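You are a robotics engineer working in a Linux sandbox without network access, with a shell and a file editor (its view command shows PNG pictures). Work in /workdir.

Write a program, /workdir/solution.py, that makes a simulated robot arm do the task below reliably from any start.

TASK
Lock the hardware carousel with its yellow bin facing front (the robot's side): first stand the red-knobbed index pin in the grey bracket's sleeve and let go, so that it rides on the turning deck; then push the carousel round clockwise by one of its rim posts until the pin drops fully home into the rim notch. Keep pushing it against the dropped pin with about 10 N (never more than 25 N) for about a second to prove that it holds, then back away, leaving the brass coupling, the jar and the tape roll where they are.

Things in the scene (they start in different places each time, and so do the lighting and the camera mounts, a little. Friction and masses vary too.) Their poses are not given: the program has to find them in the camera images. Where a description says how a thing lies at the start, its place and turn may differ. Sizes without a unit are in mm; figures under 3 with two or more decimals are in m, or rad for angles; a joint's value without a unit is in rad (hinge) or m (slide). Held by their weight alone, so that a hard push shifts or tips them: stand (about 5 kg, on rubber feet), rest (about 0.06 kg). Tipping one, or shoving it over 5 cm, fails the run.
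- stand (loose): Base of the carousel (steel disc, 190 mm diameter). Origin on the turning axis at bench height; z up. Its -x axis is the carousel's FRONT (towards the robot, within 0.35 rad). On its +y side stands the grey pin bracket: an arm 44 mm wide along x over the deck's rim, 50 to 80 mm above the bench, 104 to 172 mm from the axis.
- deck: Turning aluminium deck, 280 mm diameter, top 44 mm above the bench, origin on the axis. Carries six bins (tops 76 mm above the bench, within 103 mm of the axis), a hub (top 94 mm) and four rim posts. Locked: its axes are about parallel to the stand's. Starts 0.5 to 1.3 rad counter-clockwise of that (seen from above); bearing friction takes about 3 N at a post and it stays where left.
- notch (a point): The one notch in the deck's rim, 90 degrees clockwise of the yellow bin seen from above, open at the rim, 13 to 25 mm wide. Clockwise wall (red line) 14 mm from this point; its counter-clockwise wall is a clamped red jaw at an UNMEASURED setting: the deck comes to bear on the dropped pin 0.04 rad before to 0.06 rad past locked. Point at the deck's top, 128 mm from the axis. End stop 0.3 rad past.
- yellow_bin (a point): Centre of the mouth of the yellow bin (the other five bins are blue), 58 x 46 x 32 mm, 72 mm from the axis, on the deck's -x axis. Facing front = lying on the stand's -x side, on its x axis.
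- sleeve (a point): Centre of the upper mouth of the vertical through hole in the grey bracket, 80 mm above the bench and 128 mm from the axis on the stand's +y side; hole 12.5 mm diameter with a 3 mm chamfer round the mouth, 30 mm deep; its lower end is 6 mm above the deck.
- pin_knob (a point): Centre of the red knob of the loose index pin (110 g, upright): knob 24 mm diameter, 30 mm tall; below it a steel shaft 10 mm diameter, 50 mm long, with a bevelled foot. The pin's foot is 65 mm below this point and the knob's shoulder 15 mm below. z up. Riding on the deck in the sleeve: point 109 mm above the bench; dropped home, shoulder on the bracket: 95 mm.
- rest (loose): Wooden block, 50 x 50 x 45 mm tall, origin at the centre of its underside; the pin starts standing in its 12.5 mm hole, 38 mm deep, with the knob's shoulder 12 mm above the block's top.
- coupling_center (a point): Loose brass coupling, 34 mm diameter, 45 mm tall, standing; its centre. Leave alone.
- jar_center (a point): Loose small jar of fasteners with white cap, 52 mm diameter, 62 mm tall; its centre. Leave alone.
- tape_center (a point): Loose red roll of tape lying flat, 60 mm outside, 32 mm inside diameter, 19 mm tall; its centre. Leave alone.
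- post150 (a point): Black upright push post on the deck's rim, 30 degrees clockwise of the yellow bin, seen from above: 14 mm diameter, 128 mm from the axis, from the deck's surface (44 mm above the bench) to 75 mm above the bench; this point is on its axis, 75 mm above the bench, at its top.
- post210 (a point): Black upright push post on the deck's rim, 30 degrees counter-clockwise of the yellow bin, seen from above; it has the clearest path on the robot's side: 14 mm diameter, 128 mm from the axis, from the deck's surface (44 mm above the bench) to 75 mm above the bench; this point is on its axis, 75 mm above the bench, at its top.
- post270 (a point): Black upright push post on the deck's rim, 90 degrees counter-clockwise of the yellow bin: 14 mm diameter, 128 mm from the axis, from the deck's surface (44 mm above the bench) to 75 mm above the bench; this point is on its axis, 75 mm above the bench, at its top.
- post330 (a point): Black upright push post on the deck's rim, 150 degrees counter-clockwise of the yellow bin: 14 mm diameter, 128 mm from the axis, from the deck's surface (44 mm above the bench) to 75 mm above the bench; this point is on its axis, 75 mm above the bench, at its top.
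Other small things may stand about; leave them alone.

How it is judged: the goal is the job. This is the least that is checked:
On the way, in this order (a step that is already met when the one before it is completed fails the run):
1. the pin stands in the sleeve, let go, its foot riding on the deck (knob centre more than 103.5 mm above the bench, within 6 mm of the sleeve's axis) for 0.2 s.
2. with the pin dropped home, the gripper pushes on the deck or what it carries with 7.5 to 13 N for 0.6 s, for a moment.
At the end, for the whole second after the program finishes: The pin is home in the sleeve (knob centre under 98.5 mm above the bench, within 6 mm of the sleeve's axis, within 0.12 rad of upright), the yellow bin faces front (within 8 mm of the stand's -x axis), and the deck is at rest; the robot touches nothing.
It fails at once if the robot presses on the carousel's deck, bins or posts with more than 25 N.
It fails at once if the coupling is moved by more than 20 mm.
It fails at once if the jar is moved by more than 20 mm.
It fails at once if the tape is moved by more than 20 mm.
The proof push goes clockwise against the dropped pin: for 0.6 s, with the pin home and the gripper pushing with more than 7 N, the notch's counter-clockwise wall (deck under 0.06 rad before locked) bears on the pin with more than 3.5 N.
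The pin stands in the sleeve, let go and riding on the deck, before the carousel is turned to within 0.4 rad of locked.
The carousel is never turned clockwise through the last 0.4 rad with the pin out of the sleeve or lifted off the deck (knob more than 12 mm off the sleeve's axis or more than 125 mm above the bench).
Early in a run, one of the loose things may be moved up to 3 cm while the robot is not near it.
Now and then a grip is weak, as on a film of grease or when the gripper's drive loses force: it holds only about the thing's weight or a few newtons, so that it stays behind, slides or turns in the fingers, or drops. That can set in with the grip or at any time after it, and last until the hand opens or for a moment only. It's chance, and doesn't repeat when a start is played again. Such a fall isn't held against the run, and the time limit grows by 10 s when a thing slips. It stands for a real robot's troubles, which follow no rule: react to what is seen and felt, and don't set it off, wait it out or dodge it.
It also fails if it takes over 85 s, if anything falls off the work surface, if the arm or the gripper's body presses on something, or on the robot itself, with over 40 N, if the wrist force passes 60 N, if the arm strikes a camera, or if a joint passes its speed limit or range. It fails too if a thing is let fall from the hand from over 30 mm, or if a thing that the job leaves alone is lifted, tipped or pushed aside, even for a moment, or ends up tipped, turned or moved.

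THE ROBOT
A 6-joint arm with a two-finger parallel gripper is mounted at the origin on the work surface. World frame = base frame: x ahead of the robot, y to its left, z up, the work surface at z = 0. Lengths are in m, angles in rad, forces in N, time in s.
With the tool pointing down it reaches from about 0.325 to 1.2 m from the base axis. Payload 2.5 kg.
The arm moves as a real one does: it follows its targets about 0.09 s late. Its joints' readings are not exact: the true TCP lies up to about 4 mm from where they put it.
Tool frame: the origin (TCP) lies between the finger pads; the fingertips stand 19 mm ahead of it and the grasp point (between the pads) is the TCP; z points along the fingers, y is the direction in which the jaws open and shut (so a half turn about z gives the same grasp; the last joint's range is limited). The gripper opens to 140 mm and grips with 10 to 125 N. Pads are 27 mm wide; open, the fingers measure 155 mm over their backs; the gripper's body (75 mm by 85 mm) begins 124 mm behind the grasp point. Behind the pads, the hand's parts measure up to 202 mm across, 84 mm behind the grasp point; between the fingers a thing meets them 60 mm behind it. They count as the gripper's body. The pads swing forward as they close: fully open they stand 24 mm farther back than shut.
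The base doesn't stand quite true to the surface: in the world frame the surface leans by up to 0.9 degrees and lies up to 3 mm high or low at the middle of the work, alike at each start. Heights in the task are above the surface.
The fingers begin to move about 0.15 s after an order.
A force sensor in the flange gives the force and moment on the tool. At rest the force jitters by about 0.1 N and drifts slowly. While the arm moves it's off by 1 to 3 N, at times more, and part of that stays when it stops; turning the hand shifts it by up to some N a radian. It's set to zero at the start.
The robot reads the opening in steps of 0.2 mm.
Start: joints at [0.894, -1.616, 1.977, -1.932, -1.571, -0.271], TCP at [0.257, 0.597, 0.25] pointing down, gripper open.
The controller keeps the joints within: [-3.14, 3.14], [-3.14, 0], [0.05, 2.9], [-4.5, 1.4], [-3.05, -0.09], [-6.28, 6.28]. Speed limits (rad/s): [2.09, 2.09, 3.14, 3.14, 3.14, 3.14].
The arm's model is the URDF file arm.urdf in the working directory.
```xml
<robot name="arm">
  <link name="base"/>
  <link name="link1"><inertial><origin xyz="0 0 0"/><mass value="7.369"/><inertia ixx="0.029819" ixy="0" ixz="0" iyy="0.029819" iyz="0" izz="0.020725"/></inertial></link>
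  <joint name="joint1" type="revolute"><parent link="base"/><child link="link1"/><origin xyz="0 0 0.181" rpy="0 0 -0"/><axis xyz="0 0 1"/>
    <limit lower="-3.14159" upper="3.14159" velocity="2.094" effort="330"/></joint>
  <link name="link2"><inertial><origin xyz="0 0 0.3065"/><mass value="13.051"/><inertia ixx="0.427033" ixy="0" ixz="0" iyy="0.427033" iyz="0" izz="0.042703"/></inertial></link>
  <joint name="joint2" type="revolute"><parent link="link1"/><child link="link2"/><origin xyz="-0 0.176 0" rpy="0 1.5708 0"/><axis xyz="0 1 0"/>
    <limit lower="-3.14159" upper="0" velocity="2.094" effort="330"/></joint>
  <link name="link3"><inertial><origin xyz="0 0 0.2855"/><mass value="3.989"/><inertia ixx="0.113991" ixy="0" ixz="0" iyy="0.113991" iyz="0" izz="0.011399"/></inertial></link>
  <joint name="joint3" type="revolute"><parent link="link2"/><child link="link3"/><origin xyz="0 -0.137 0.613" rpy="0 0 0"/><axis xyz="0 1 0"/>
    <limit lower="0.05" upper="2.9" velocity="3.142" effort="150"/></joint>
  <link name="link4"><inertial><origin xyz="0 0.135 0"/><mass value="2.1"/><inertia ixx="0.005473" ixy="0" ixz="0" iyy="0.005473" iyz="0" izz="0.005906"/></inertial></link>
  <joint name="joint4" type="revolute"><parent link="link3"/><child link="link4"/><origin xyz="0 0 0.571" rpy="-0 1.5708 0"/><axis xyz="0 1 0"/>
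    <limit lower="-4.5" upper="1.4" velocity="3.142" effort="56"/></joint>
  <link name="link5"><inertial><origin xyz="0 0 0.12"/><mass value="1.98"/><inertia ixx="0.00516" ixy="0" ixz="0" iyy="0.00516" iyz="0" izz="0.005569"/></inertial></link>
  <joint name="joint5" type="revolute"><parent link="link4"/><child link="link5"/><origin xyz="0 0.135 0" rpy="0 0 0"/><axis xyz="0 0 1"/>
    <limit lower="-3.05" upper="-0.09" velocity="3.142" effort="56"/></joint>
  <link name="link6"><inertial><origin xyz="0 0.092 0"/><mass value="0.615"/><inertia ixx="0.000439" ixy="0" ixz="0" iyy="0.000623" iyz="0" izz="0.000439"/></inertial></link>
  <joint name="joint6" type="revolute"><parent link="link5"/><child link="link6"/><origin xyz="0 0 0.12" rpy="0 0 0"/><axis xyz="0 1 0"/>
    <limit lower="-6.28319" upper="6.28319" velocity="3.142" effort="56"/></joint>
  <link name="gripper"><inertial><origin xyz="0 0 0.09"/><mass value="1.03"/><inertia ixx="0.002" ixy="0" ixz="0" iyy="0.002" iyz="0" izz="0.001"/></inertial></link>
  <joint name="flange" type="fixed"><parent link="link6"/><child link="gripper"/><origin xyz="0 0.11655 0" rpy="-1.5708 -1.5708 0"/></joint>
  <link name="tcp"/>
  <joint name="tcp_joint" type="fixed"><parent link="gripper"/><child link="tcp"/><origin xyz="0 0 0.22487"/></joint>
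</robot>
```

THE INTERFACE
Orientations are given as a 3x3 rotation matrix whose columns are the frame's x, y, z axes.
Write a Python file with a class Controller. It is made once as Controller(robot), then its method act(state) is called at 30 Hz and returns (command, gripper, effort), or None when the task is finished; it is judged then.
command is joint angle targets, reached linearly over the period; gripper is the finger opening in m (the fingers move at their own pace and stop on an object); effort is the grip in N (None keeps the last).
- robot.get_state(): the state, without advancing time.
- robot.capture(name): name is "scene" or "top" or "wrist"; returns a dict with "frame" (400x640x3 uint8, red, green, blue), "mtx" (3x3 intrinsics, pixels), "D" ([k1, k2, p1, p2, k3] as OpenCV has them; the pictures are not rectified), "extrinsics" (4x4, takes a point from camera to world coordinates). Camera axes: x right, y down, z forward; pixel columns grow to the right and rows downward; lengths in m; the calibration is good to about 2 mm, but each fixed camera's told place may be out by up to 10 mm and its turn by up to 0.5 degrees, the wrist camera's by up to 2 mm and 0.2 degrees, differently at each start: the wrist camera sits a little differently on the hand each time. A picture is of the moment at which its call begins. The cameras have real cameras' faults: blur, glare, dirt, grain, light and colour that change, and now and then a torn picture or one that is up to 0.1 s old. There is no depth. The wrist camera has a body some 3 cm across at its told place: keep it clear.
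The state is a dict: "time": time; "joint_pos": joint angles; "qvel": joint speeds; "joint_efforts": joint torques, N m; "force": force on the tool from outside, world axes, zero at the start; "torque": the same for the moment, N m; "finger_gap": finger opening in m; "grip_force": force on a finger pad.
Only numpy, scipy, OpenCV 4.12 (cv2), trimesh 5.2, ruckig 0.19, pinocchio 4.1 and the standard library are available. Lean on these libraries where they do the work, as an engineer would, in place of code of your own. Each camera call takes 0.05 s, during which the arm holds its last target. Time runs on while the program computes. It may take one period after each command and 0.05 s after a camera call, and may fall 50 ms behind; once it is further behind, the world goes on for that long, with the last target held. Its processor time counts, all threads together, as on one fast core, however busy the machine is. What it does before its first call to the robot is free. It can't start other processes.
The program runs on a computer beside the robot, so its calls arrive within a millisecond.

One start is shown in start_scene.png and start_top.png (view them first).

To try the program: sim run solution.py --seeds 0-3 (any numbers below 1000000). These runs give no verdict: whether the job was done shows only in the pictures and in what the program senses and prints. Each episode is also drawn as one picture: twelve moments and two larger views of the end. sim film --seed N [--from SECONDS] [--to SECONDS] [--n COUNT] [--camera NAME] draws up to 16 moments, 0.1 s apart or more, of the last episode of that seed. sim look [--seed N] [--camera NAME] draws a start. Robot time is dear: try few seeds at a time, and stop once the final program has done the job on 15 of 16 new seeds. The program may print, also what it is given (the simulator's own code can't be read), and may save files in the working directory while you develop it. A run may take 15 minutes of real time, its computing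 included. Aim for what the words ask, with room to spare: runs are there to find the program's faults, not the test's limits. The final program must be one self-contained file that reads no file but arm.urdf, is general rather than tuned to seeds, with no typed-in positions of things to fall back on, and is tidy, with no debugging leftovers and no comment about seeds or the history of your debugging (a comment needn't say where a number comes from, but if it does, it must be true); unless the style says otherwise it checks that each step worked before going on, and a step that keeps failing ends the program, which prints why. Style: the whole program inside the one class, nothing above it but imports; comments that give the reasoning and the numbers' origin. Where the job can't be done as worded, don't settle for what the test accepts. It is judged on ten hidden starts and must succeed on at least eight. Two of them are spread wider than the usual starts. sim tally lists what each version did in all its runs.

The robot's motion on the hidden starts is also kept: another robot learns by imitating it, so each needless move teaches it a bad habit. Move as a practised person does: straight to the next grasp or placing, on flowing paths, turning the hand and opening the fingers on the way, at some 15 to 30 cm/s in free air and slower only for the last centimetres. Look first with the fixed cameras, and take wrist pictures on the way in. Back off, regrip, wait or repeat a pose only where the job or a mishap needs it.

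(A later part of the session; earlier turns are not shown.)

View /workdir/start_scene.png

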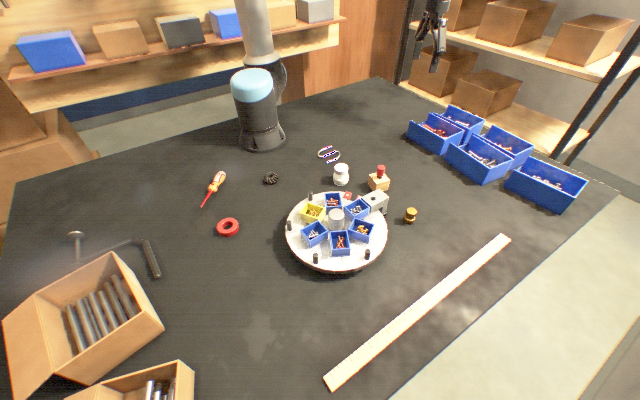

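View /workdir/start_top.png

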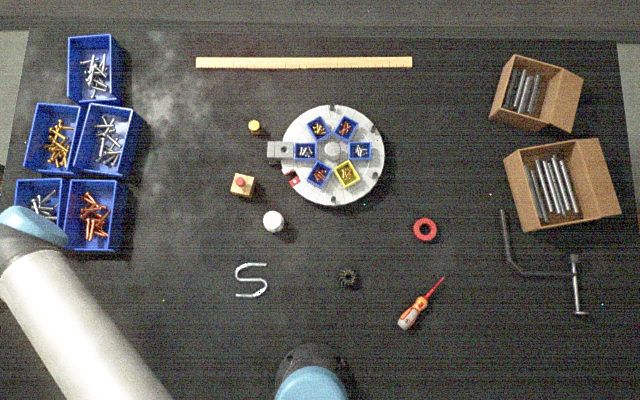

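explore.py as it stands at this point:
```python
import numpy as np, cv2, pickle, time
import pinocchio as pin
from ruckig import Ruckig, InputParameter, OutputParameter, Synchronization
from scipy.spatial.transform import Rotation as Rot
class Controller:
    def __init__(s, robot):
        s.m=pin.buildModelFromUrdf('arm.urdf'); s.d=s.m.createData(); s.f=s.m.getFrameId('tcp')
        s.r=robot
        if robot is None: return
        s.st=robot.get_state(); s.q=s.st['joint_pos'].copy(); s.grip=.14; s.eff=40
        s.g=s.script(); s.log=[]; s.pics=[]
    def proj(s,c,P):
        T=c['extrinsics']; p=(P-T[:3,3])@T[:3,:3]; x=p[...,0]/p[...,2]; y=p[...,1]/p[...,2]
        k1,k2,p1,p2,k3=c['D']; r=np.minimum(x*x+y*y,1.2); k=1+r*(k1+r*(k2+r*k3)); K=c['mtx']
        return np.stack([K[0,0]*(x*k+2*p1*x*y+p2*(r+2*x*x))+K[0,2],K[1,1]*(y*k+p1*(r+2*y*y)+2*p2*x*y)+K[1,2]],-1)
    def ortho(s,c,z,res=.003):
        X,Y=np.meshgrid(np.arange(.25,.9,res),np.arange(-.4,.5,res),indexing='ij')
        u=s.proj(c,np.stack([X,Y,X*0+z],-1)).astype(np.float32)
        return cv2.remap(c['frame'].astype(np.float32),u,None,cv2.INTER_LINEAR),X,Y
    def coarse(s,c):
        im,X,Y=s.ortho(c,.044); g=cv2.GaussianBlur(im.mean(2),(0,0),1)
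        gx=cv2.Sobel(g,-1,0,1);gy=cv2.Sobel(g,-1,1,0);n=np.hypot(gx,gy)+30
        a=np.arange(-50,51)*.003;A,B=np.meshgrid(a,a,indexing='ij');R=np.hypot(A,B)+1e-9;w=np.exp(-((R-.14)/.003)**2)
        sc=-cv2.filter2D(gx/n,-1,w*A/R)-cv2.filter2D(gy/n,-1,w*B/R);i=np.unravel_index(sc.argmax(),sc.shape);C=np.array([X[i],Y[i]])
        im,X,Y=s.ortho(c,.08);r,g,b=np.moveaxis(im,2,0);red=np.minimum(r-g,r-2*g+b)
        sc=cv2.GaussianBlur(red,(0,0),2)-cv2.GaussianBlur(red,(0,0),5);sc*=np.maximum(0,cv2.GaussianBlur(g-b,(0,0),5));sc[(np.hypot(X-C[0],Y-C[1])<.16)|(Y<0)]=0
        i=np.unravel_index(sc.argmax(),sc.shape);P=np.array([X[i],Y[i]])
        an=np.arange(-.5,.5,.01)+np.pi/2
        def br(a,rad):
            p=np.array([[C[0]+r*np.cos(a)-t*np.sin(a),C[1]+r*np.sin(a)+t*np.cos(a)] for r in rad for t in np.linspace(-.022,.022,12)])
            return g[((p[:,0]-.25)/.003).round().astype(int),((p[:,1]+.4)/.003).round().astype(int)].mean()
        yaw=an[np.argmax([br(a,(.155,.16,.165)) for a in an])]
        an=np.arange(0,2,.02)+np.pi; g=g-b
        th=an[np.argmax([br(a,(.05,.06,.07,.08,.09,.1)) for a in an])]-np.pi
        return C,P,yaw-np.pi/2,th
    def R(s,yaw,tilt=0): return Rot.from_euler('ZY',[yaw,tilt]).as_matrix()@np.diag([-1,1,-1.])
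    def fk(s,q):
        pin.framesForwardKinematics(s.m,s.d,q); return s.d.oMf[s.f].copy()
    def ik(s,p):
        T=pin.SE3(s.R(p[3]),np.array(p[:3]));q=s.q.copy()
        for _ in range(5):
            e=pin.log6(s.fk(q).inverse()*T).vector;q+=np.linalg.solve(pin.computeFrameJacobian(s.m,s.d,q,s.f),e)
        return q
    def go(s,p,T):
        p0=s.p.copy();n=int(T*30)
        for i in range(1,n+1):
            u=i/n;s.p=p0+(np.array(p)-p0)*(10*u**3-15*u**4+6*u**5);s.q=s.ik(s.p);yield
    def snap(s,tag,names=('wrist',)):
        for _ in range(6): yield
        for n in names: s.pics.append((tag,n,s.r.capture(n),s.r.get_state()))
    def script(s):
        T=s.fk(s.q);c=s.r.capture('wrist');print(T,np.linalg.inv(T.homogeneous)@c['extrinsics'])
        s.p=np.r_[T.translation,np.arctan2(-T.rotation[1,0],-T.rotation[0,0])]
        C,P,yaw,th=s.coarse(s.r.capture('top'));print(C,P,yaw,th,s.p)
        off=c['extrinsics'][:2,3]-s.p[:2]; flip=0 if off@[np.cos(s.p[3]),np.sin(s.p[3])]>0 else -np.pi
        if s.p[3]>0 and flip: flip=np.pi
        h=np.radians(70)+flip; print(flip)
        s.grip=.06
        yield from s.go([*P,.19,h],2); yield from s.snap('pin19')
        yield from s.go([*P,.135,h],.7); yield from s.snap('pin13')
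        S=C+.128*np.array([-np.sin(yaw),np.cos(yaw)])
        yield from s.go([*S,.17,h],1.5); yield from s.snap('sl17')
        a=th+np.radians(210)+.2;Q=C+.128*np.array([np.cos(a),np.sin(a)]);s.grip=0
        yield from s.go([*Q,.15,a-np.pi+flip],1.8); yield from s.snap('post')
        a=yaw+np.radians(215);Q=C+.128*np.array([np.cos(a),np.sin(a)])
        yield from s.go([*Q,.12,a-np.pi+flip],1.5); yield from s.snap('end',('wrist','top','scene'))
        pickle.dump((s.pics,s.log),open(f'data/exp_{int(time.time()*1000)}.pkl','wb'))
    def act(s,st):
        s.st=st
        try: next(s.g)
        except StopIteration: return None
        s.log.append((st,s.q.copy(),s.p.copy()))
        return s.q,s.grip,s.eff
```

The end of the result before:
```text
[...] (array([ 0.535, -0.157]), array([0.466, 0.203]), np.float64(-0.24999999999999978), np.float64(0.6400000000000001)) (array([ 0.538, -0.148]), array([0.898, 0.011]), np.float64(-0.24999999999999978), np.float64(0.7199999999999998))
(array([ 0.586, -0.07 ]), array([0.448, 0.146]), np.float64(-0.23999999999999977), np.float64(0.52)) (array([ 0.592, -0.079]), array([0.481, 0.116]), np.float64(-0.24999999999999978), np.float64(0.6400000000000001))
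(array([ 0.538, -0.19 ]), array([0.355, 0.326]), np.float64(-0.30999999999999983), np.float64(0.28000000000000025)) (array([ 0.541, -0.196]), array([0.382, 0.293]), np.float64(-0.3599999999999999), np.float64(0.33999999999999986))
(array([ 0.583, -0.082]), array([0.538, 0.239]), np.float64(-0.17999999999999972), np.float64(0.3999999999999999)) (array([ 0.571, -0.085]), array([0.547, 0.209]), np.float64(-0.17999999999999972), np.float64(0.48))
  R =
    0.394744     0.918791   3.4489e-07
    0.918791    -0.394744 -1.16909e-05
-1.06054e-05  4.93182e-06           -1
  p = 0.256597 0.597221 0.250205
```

```bash
cd /workdir; sed -i 's/np.diag(\[-1,1,-1.\])/np.diag([1,-1,-1.])/; s/np.arctan2(-T.rotation\[1,0\],-T.rotation\[0,0\])/np.arctan2(T.rotation[1,0],T.rotation[0,0])/' explore.py; sim run explore.py --seeds 0-3; cat > v2.py <<'E'
import pickle,glob,cv2,numpy as np
fs=sorted(glob.glob('data/exp_*.pkl'))
D=[pickle.load(open(f,'rb'))[0] for f in fs]
cv2.imwrite('a.png',np.vstack([np.hstack([p[2]['frame'][...,::-1] for p in d[:3]]) for d in D]))
cv2.imwrite('b.png',np.vstack([np.hstack([d[i][2]['frame'][...,::-1] for i in (3,4,6)]) for d in D]))
E
python v2.py
```

View /workdir/a.png

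View /workdir/b.png

```text
seed 0: ran (10.25 s)
  peaks (forces smoothed over 0.04 s; joint_speed as a share of its limit): {'wrist_N': 1.07, 'joint_speed': 0.5}
  printed:
      R =
        0.394743     0.918792  9.62887e-07
        0.918792    -0.394743   -1.078e-05
    -9.52447e-06  5.14002e-06           -1
      p =   0.2566 0.597218 0.250204
     [[ 5.37975831e-04 -9.75436289e-01 -2.20281085e-01  7.35623937e-02]
     [ 9.99999539e-01  3.49678600e-04  8.93796160e-04 -2.06519914e-03]
     [-7.94813628e-04 -2.20281464e-01  9.75436028e-01 -2.04139710e-01]
     [ 0.00000000e+00  0.00000000e+00  0.00000000e+00  1.00000000e+00]]
    [ 0.586 -0.031] [0.577 0.284] -0.32999999999999985 0.7800000000000002 [0.25659957 0.59721775 0.25020395 1.16500854]
    0
seed 1: ran (10.25 s)
  peaks (forces smoothed over 0.04 s; joint_speed as a share of its limit): {'wrist_N': 1.09, 'joint_speed': 0.33}
  printed:
      R =
        0.394748     0.918789  3.52922e-06
        0.918789    -0.394748 -5.93825e-06
    -4.06284e-06  5.58672e-06           -1
      p =   0.2566 0.597222 0.250206
     [[ 5.43988525e-04 -9.75435084e-01 -2.20286407e-01  7.35595082e-02]
     [ 9.99999537e-01  3.55637759e-04  8.94684011e-04 -2.06546346e-03]
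     [-7.94364010e-04 -2.20286791e-01  9.75434825e-01 -2.04136257e-01]
     [ 0.00000000e+00  0.00000000e+00  0.00000000e+00  1.00000000e+00]]
    [ 0.568 -0.037] [0.595 0.293] 0.3100000000000007 1.08 [0.25659977 0.59722221 0.25020562 1.16500253]
    0
seed 2: ran (10.25 s)
  peaks (forces smoothed over 0.04 s; joint_speed as a share of its limit): {'wrist_N': 1.1, 'joint_speed': 0.41}
  printed:
      R =
        0.394746      0.91879  3.01398e-06
         0.91879    -0.394746 -1.29243e-05
     -1.0685e-05  7.87106e-06           -1
      p = 0.256596 0.597221 0.250204
     [[ 5.41997329e-04 -9.75436543e-01 -2.20279949e-01  7.35619141e-02]
     [ 9.99999539e-01  3.54203802e-04  8.92018304e-04 -2.06453377e-03]
     [-7.92083255e-04 -2.20280331e-01  9.75436286e-01 -2.04136968e-01]
     [ 0.00000000e+00  0.00000000e+00  0.00000000e+00  1.00000000e+00]]
    [ 0.58  -0.097] [0.571 0.26 ] -0.2799999999999998 0.6400000000000001 [0.25659639 0.59722076 0.25020361 1.16500452]
    0
seed 3: ran (10.25 s)
  peaks (forces smoothed over 0.04 s; joint_speed as a share of its limit): {'wrist_N': 1.34, 'joint_speed': 0.45}
  printed:
      R =
        0.394745     0.918791 -9.59816e-07
        0.918791    -0.394745 -3.67719e-06
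    -3.75745e-06  5.69682e-07           -1
      p = 0.256597 0.597223 0.250206
     [[ 5.40690594e-04 -9.75435018e-01 -2.20286707e-01  7.35600834e-02]
     [ 9.99999534e-01  3.51315417e-04  8.98851248e-04 -2.06324802e-03]
     [-7.99380867e-04 -2.20287091e-01  9.75434754e-01 -2.04135972e-01]
     [ 0.00000000e+00  0.00000000e+00  0.00000000e+00  1.00000000e+00]]
    [ 0.586 -0.109] [0.607 0.155] 0.04000000000000048 0.6000000000000001 [0.25659745 0.59722337 0.25020646 1.16500583]
    0
seed 0 drawn, picture: /workdir/pics/film_18_0.png
seed 1 drawn, picture: /workdir/pics/film_18_1.png
seed 2 drawn, picture: /workdir/pics/film_18_2.png
seed 3 drawn, picture: /workdir/pics/film_18_3.png
4 run
```

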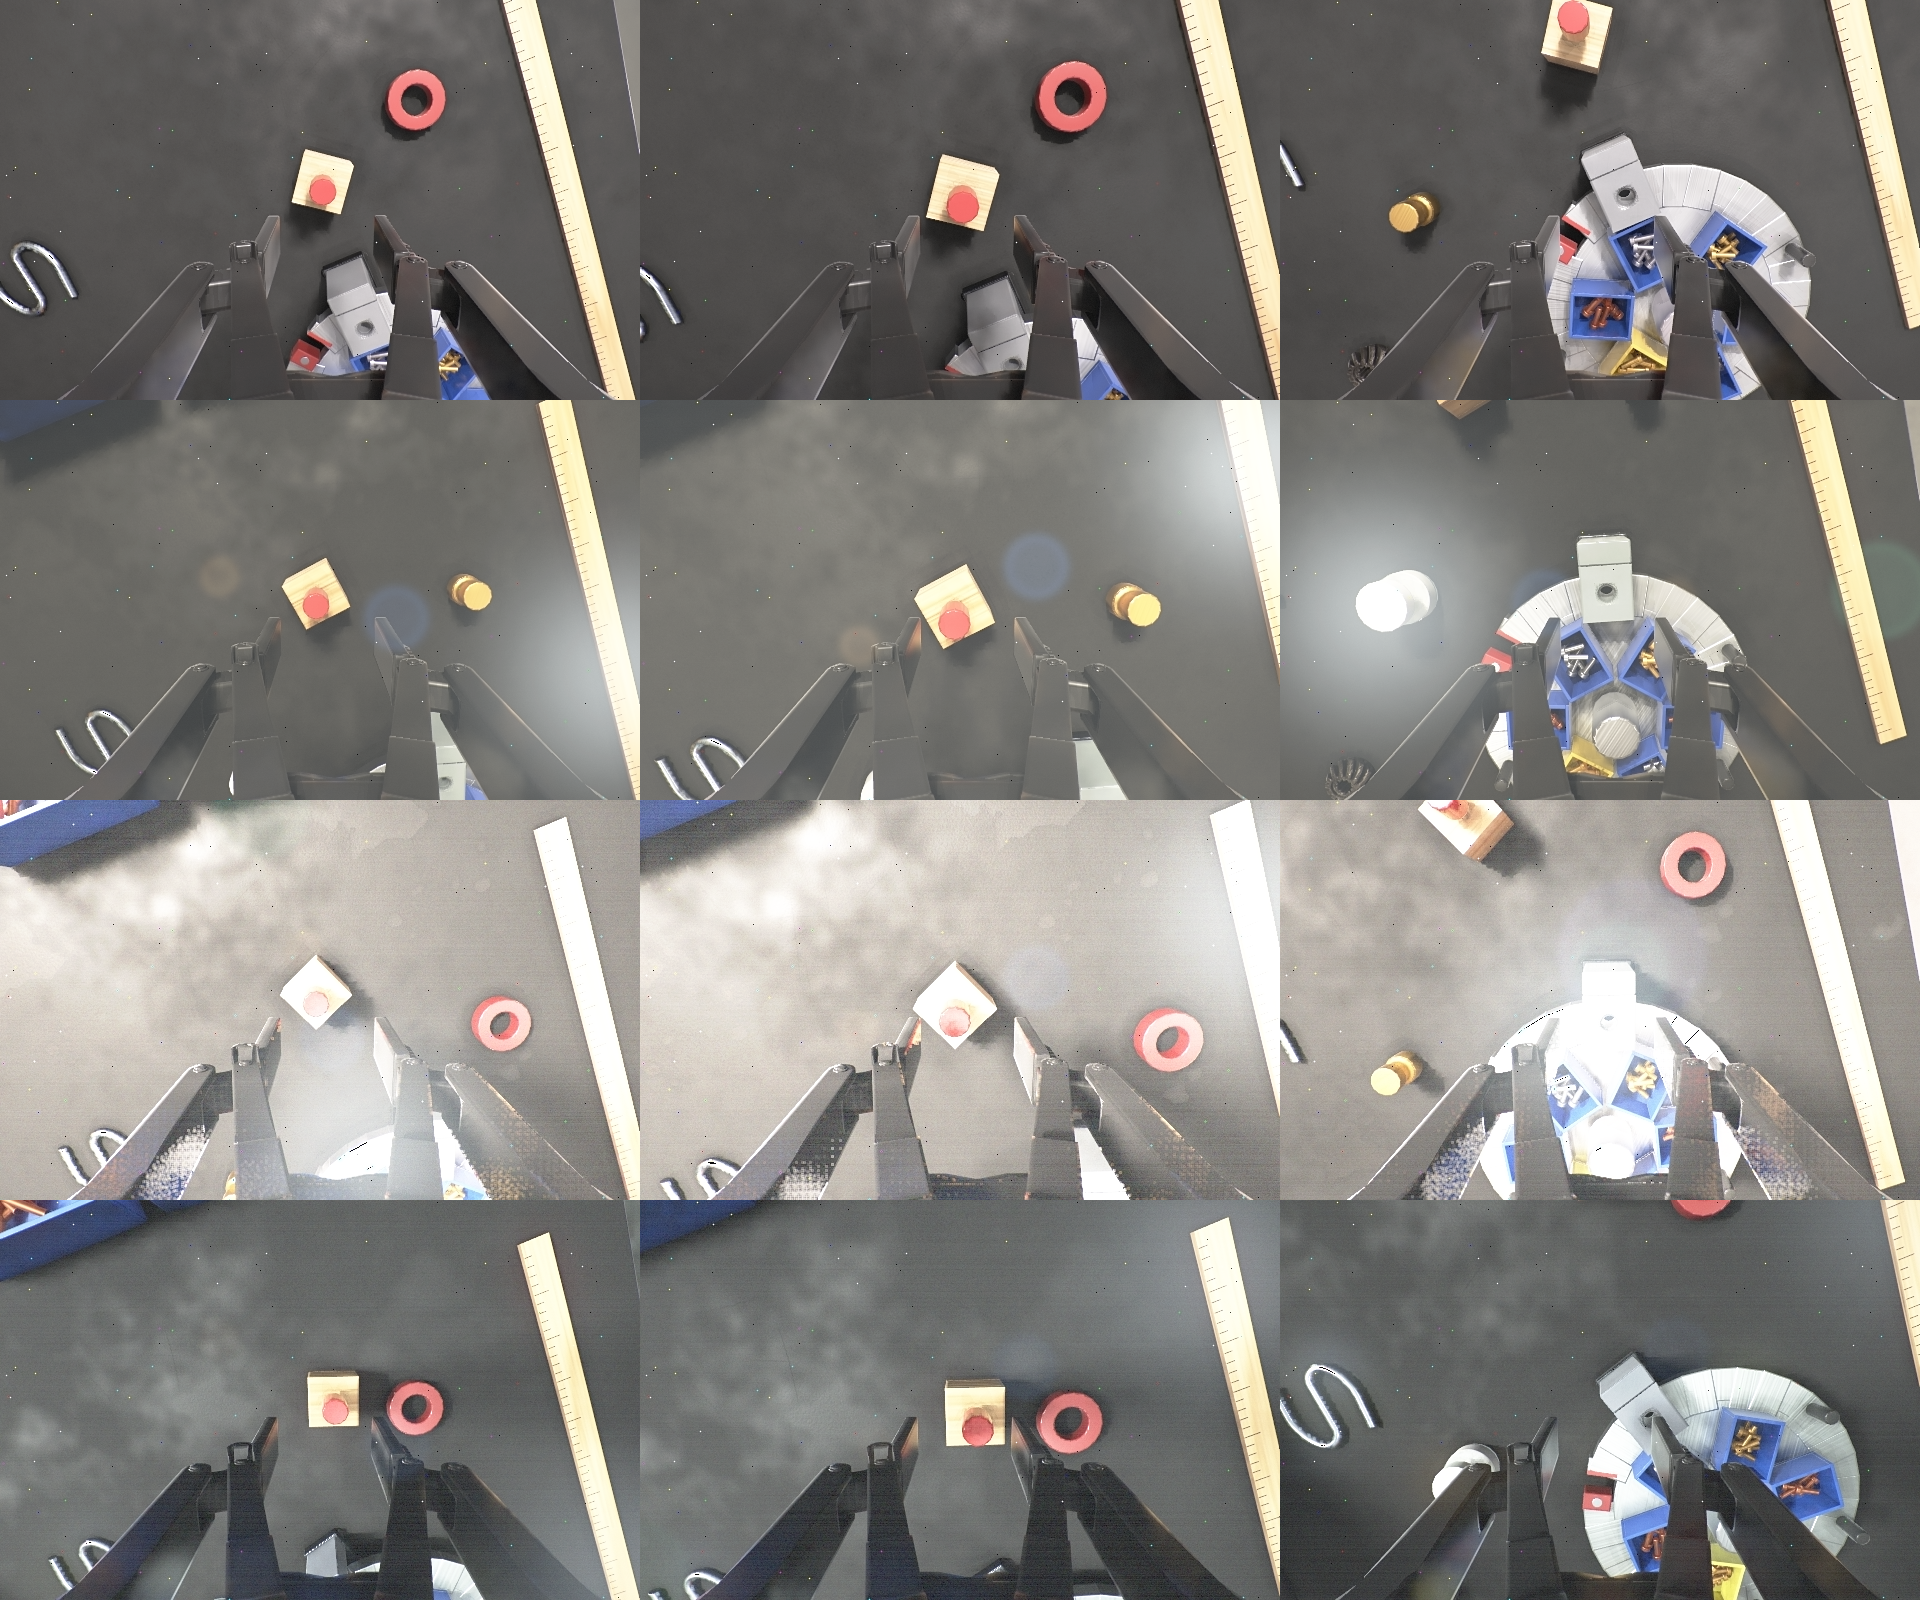

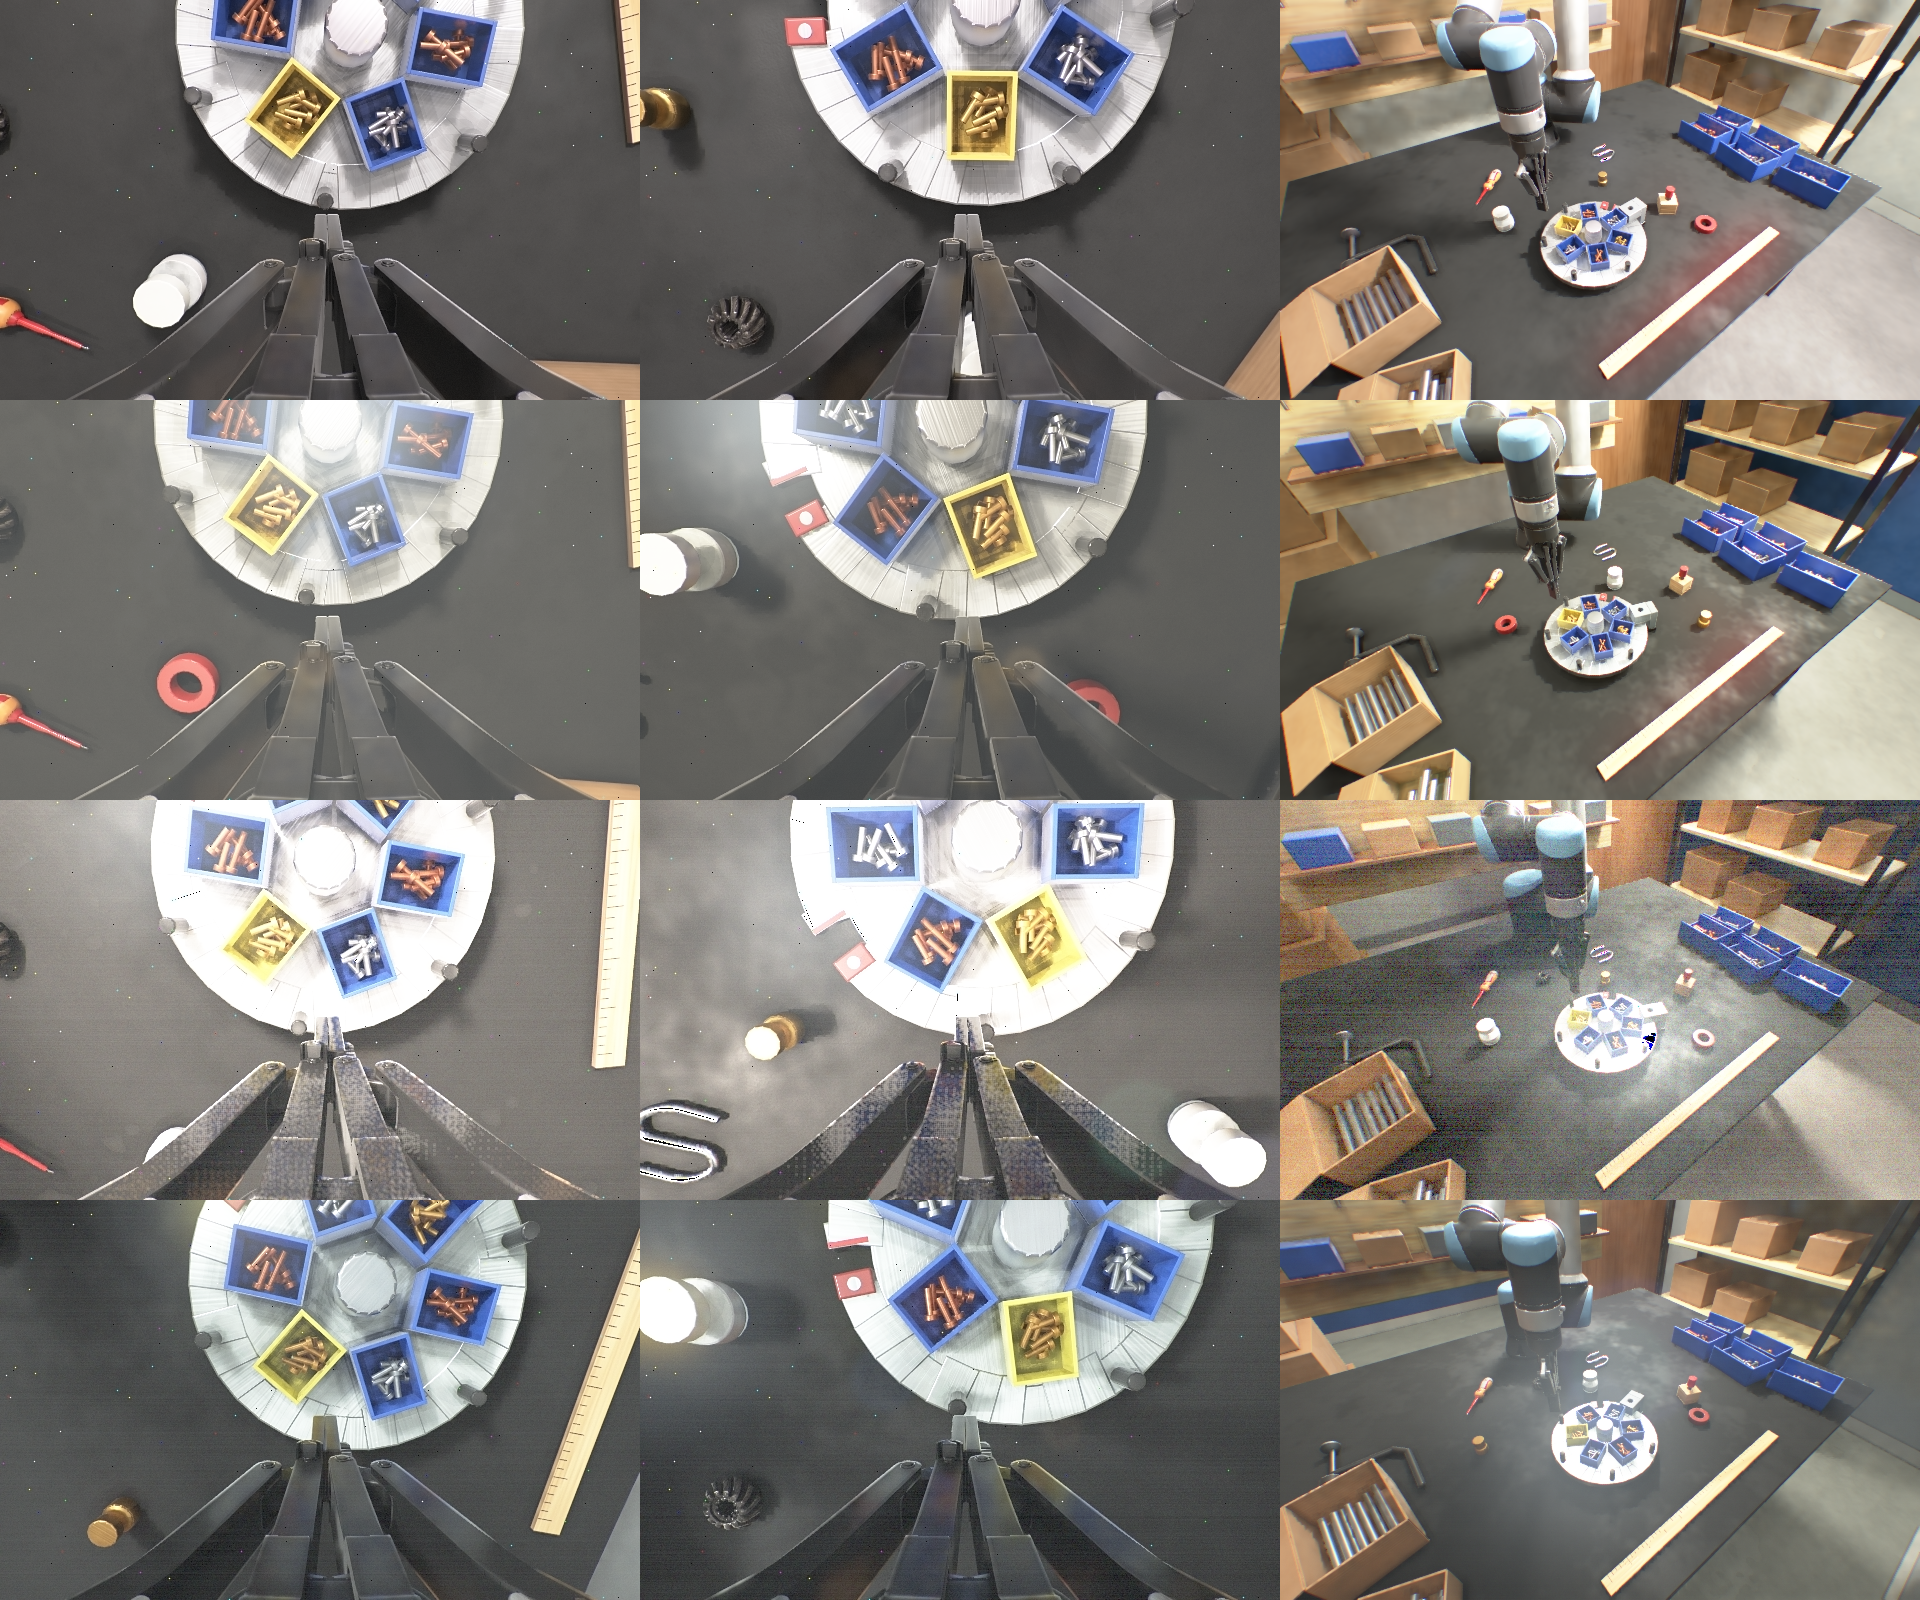

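```bash
cd /workdir; cat > v3.py <<'E'
import pickle,glob,cv2,numpy as np
fs=sorted(glob.glob('data/exp_*.pkl'))
D=[pickle.load(open(f,'rb')) for f in fs]
z=lambda im,r,c:cv2.resize(im[r-55:r+55,c-55:c+55,::-1],None,fx=4,fy=4,interpolation=cv2.INTER_CUBIC)
cv2.imwrite('a.png',np.vstack([np.hstack([z(d[0][1][2]['frame'],205,322) for d in D]),np.hstack([z(d[0][2][2]['frame'],185,c) for d,c in zip(D,(340,325,325,355))])]))
np.set_printoptions(precision=2,suppress=True,linewidth=150)
from explore import Controller
c=Controller(None)
for d in D[:2]:
  for st,q,p in d[1][::7]: print(round(st['time'],2),p,(c.fk(st['joint_pos']).translation-p[:3])*1000,st['force'],st['torque'],st['finger_gap'])
E
python v3.py
```

View /workdir/a.png

```text
0.0 [0.26 0.6  0.25 1.17] [-0.02  0.02  0.  ] [0. 0. 0.] [-0.01  0.    0.01] 0.14007
0.33 [0.26 0.59 0.25 1.17] [-5.07  6.43  0.9 ] [-0.83  0.64 -0.09] [ 0.1   0.06 -0.  ] 0.1218
0.57 [0.29 0.55 0.24 1.17] [-17.26  21.81   2.96] [-1.33  1.81  0.35] [ 0.16  0.12 -0.  ] 0.06351
0.8 [0.35 0.48 0.23 1.18] [-29.14  37.11   5.12] [-1.12  1.58 -1.63] [ 0.12  0.09 -0.01] 0.06003
1.03 [0.42 0.39 0.22 1.19] [-35.88  45.89   6.32] [-1.08  1.43 -1.9 ] [ 0.03  0.03 -0.  ] 0.06003
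1.27 [0.5  0.3  0.21 1.2 ] [-35.18  45.09   6.2 ] [0.14 0.11 0.26] [-0.04 -0.02 -0.01] 0.06003
1.5 [0.56 0.22 0.2  1.21] [-27.24  34.83   4.77] [-0.69 -0.62 -1.7 ] [-0.13 -0.09  0.01] 0.06003
1.73 [0.59 0.17 0.19 1.22] [-14.83  18.84   2.54] [ 2.12 -1.84  0.6 ] [-0.16 -0.13  0.01] 0.06003
1.97 [0.61 0.16 0.19 1.22] [-3.4   4.26  0.55] [ 0.83 -1.33 -0.73] [-0.13 -0.11 -0.01] 0.06003
2.2 [0.61 0.16 0.19 1.22] [ 0.01 -0.05 -0.04] [-0.52  0.05 -0.72] [-0.02 -0.    0.01] 0.06003
2.48 [0.61 0.16 0.18 1.22] [ 0.07 -0.    4.6 ] [-0.55 -0.46 -0.22] [-0.02  0.   -0.  ] 0.06003
2.72 [0.61 0.16 0.16 1.22] [ 0.22  0.01 16.24] [0.43 0.13 0.  ] [-0.02 -0.02  0.  ] 0.06003
2.95 [0.61 0.16 0.14 1.22] [-0.16 -0.01  5.99] [-0.48 -0.18 -1.68] [-0.01 -0.01 -0.01] 0.06003
3.18 [0.61 0.16 0.14 1.22] [-0.1  -0.   -0.13] [ 0.17 -0.27 -0.16] [-0.02 -0.01  0.  ] 0.06003
3.47 [0.61 0.15 0.14 1.22] [ 0.42  2.25 -0.59] [-0.15  0.04 -0.41] [ 0.03 -0.02 -0.  ] 0.06003
3.7 [0.6  0.13 0.14 1.22] [ 1.99 10.59 -2.76] [ 0.09  0.73 -0.83] [ 0.06 -0.02 -0.  ] 0.06003
3.93 [0.6  0.1  0.15 1.22] [ 3.37 17.63 -4.56] [0.46 0.86 0.01] [ 0.03 -0.02 -0.  ] 0.06003
4.17 [0.59 0.06 0.16 1.22] [ 3.59 18.52 -4.76] [ 0.44  0.42 -0.75] [-0.02 -0.02 -0.01] 0.06003
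4.4 [0.58 0.03 0.17 1.22] [ 2.51 12.72 -3.23] [ 0.07 -0.45  0.  ] [-0.07  0.01 -0.  ] 0.06003
4.63 [0.58 0.02 0.17 1.22] [ 0.83  4.   -0.99] [-0.62  0.32 -0.35] [-0.09  0.02  0.  ] 0.06003
4.87 [0.58 0.02 0.17 1.22] [0.03 0.   0.02] [-0.42  0.64 -0.23] [-0.02 -0.01  0.01] 0.06003
5.15 [0.58 0.02 0.17 1.22] [0.09 0.87 0.07] [-0.23  0.62 -0.53] [ 0.01 -0.    0.01] 0.06003
5.38 [0.58 0.   0.17 1.23] [0.98 9.37 0.76] [ 0.58  0.56 -0.13] [ 0.08 -0.01  0.  ] 0.016878
5.62 [ 0.58 -0.03  0.17  1.24] [ 2.19 20.7   1.66] [ 0.31  0.91 -0.51] [ 0.08 -0.02 -0.01] 0.0
5.85 [ 0.57 -0.09  0.16  1.27] [ 3.02 28.26  2.27] [-0.39  0.45 -0.43] [ 0.02 -0.01  0.  ] 0.0
6.08 [ 0.56 -0.15  0.16  1.29] [ 3.09 28.67  2.3 ] [-0.22 -0.2  -1.44] [-0.04 -0.01  0.01] 0.0
6.32 [ 0.56 -0.2   0.15  1.31] [ 2.33 21.75  1.73] [-0.96  0.24 -1.  ] [-0.1   0.    0.01] 0.0
6.55 [ 0.56 -0.23  0.15  1.32] [ 1.12 10.54  0.83] [-0.76 -0.19 -0.73] [-0.11  0.01  0.02] 0.0
6.78 [ 0.55 -0.23  0.15  1.32] [0.14 1.33 0.09] [-0.01 -0.25 -0.54] [-0.08  0.01  0.  ] 0.0
7.02 [ 0.55 -0.23  0.15  1.32] [-0.01 -0.02 -0.01] [-0.63  0.32 -0.49] [-0.01  0.01  0.01] 0.0
7.3 [ 0.55 -0.23  0.15  1.3 ] [ 1.68 -1.12  0.72] [-0.32  0.02 -0.68] [-0.05 -0.02  0.  ] 0.0
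7.53 [ 0.54 -0.22  0.14  1.2 ] [ 6.17 -4.1   2.64] [ 1.57 -0.74 -0.25] [-0.04 -0.05 -0.01] 0.0
7.77 [ 0.52 -0.21  0.14  1.03] [ 9.45 -6.26  4.03] [ 0.22 -1.06 -0.31] [-0.03 -0.03 -0.01] 0.0
8.0 [ 0.5  -0.2   0.13  0.84] [ 9.36 -6.18  3.99] [-0.24 -0.81 -0.25] [-0.03  0.   -0.01] 0.0
8.23 [ 0.49 -0.19  0.12  0.7 ] [ 5.94 -3.9   2.52] [-0.19 -0.35 -0.14] [-0.01  0.04 -0.01] 0.0
8.47 [ 0.48 -0.19  0.12  0.65] [ 1.49 -0.96  0.62] [ 0.3  -0.88 -0.3 ] [-0.01  0.03 -0.01] 0.0
8.7 [ 0.48 -0.19  0.12  0.65] [-0.01  0.02 -0.  ] [ 0.64 -0.8  -0.66] [-0.02 -0.01 -0.  ] 0.0
0.0 [0.26 0.6  0.25 1.17] [-0.01  0.02  0.  ] [0. 0. 0.] [-0.  0.  0.] 0.14007
0.33 [0.26 0.59 0.25 1.17] [-4.55  4.9   0.9 ] [-0.49  0.43 -0.71] [ 0.08  0.06 -0.01] 0.1218
0.57 [0.29 0.56 0.24 1.17] [-15.48  16.67   3.  ] [-0.65  1.69  0.07] [0.12 0.1  0.  ] 0.06351
0.8 [0.34 0.51 0.23 1.18] [-26.21  28.32   5.1 ] [-1.13  0.8   1.6 ] [ 0.1  0.1 -0. ] 0.06003
1.03 [0.4  0.44 0.22 1.19] [-32.29  35.     6.29] [-0.09  0.2   0.7 ] [0.04 0.03 0.  ] 0.06003
1.27 [0.47 0.37 0.21 1.2 ] [-31.66  34.36   6.17] [-1.57 -0.88 -0.16] [-0.04 -0.03  0.  ] 0.06003
1.5 [0.53 0.31 0.2  1.21] [-24.5   26.54   4.73] [ 1.13 -1.22 -1.02] [-0.1  -0.08 -0.01] 0.06003
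1.73 [0.56 0.27 0.19 1.22] [-13.33  14.37   2.53] [ 0.4  -0.74 -0.59] [-0.12 -0.12  0.01] 0.06003
1.97 [0.57 0.26 0.19 1.22] [-3.05  3.24  0.54] [0.56 0.02 0.05] [-0.11 -0.09  0.  ] 0.06003
2.2 [0.57 0.26 0.19 1.22] [ 0.02 -0.03 -0.02] [-0.36 -0.18 -0.02] [-0.02 -0.01  0.  ] 0.06003
2.48 [0.57 0.26 0.18 1.22] [0.07 0.01 4.61] [-0.36 -0.01  0.33] [-0.   -0.01 -0.01] 0.06003
2.72 [0.57 0.26 0.16 1.22] [ 0.22  0.05 16.24] [0.07 0.23 0.33] [-0.01 -0.03 -0.  ] 0.06003
2.95 [0.57 0.26 0.14 1.22] [-0.15 -0.03  5.99] [-0.09 -0.42 -0.65] [ 0.   -0.01 -0.01] 0.06003
3.18 [0.57 0.26 0.14 1.22] [-0.1  -0.02 -0.13] [ 0.28 -0.33  0.45] [-0.01 -0.01 -0.01] 0.06003
3.47 [0.57 0.26 0.14 1.22] [-0.75  3.86 -0.59] [-0.09  0.15  0.39] [0.06 0.01 0.  ] 0.06003
3.7 [0.58 0.23 0.14 1.22] [-3.51 18.22 -2.76] [-0.12  0.65  0.16] [ 0.14  0.02 -0.01] 0.06003
3.93 [0.59 0.17 0.15 1.22] [-5.73 30.36 -4.56] [0.7  1.4  0.29] [ 0.06 -0.    0.01] 0.06003
4.17 [0.6  0.1  0.16 1.22] [-5.93 31.9  -4.75] [-2.34  0.93  0.4 ] [-0.04 -0.01  0.01] 0.06003
4.4 [0.61 0.05 0.17 1.22] [-4.02 21.89 -3.22] [-0.4  -0.49 -0.21] [-0.13 -0.02  0.  ] 0.06003
4.63 [0.62 0.03 0.17 1.22] [-1.21  6.85 -0.99] [ 0.15 -0.79  0.67] [-0.17 -0.03  0.01] 0.06003
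4.87 [0.62 0.03 0.17 1.22] [ 0.03 -0.01  0.  ] [ 0.4   0.12 -0.11] [-0.04 -0.    0.01] 0.06003
5.15 [0.62 0.03 0.17 1.22] [0.22 0.86 0.07] [ 0.35  0.23 -0.14] [ 0.   -0.01  0.01] 0.06003
5.38 [0.61 0.01 0.17 1.23] [2.3  9.23 0.76] [-0.04  1.28 -0.61] [ 0.09 -0.04 -0.  ] 0.016878
5.62 [ 0.6  -0.03  0.17  1.25] [ 5.1  20.38  1.66] [0.21 0.91 0.5 ] [ 0.08 -0.03 -0.  ] 0.0
5.85 [ 0.59 -0.08  0.16  1.28] [ 7.   27.81  2.26] [-0.08 -0.11  0.18] [ 0.04 -0.02  0.01] 0.0
6.08 [ 0.57 -0.14  0.16  1.32] [ 7.12 28.22  2.3 ] [-0.79  0.21  0.28] [-0.03  0.01  0.01] 0.0
6.32 [ 0.56 -0.19  0.15  1.34] [ 5.4  21.41  1.74] [0.01 0.14 0.17] [-0.09  0.03  0.01] 0.0
6.55 [ 0.56 -0.22  0.15  1.36] [ 2.61 10.39  0.83] [ 0.79 -0.31 -0.43] [-0.12  0.03 -0.  ] 0.0
6.78 [ 0.55 -0.22  0.15  1.36] [0.33 1.31 0.1 ] [ 0.66 -0.18 -0.32] [-0.07  0.02 -0.  ] 0.0
7.02 [ 0.55 -0.22  0.15  1.36] [-0.01 -0.02 -0.01] [0.45 0.52 0.31] [-0.02 -0.01  0.02] 0.0
7.3 [ 0.55 -0.22  0.15  1.33] [ 2.27 -1.98  0.73] [0.65 0.12 0.38] [-0.05 -0.04  0.01] 0.0
7.53 [ 0.54 -0.21  0.14  1.18] [ 8.22 -7.29  2.58] [ 1.13 -1.01  0.38] [-0.07 -0.06  0.01] 0.0
7.77 [ 0.51 -0.19  0.14  0.91] [ 12.69 -11.24   4.05] [-1.03 -0.3  -0.37] [-0.04 -0.05  0.  ] 0.0
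8.0 [ 0.49 -0.16  0.13  0.62] [ 12.57 -11.1    4.  ] [-0.38 -0.88  0.98] [ 0.01  0.   -0.01] 0.0
8.23 [ 0.47 -0.14  0.12  0.41] [ 7.98 -7.03  2.52] [-1.41 -0.99  0.3 ] [ 0.01  0.04 -0.02] 0.0
8.47 [ 0.46 -0.14  0.12  0.33] [ 2.02 -1.76  0.63] [-0.47 -1.81 -0.09] [ 0.04  0.04 -0.02] 0.0
8.7 [ 0.46 -0.14  0.12  0.33] [-0.01  0.02  0.  ] [-1.08 -1.76  0.04] [ 0.   -0.01 -0.02] 0.0
```

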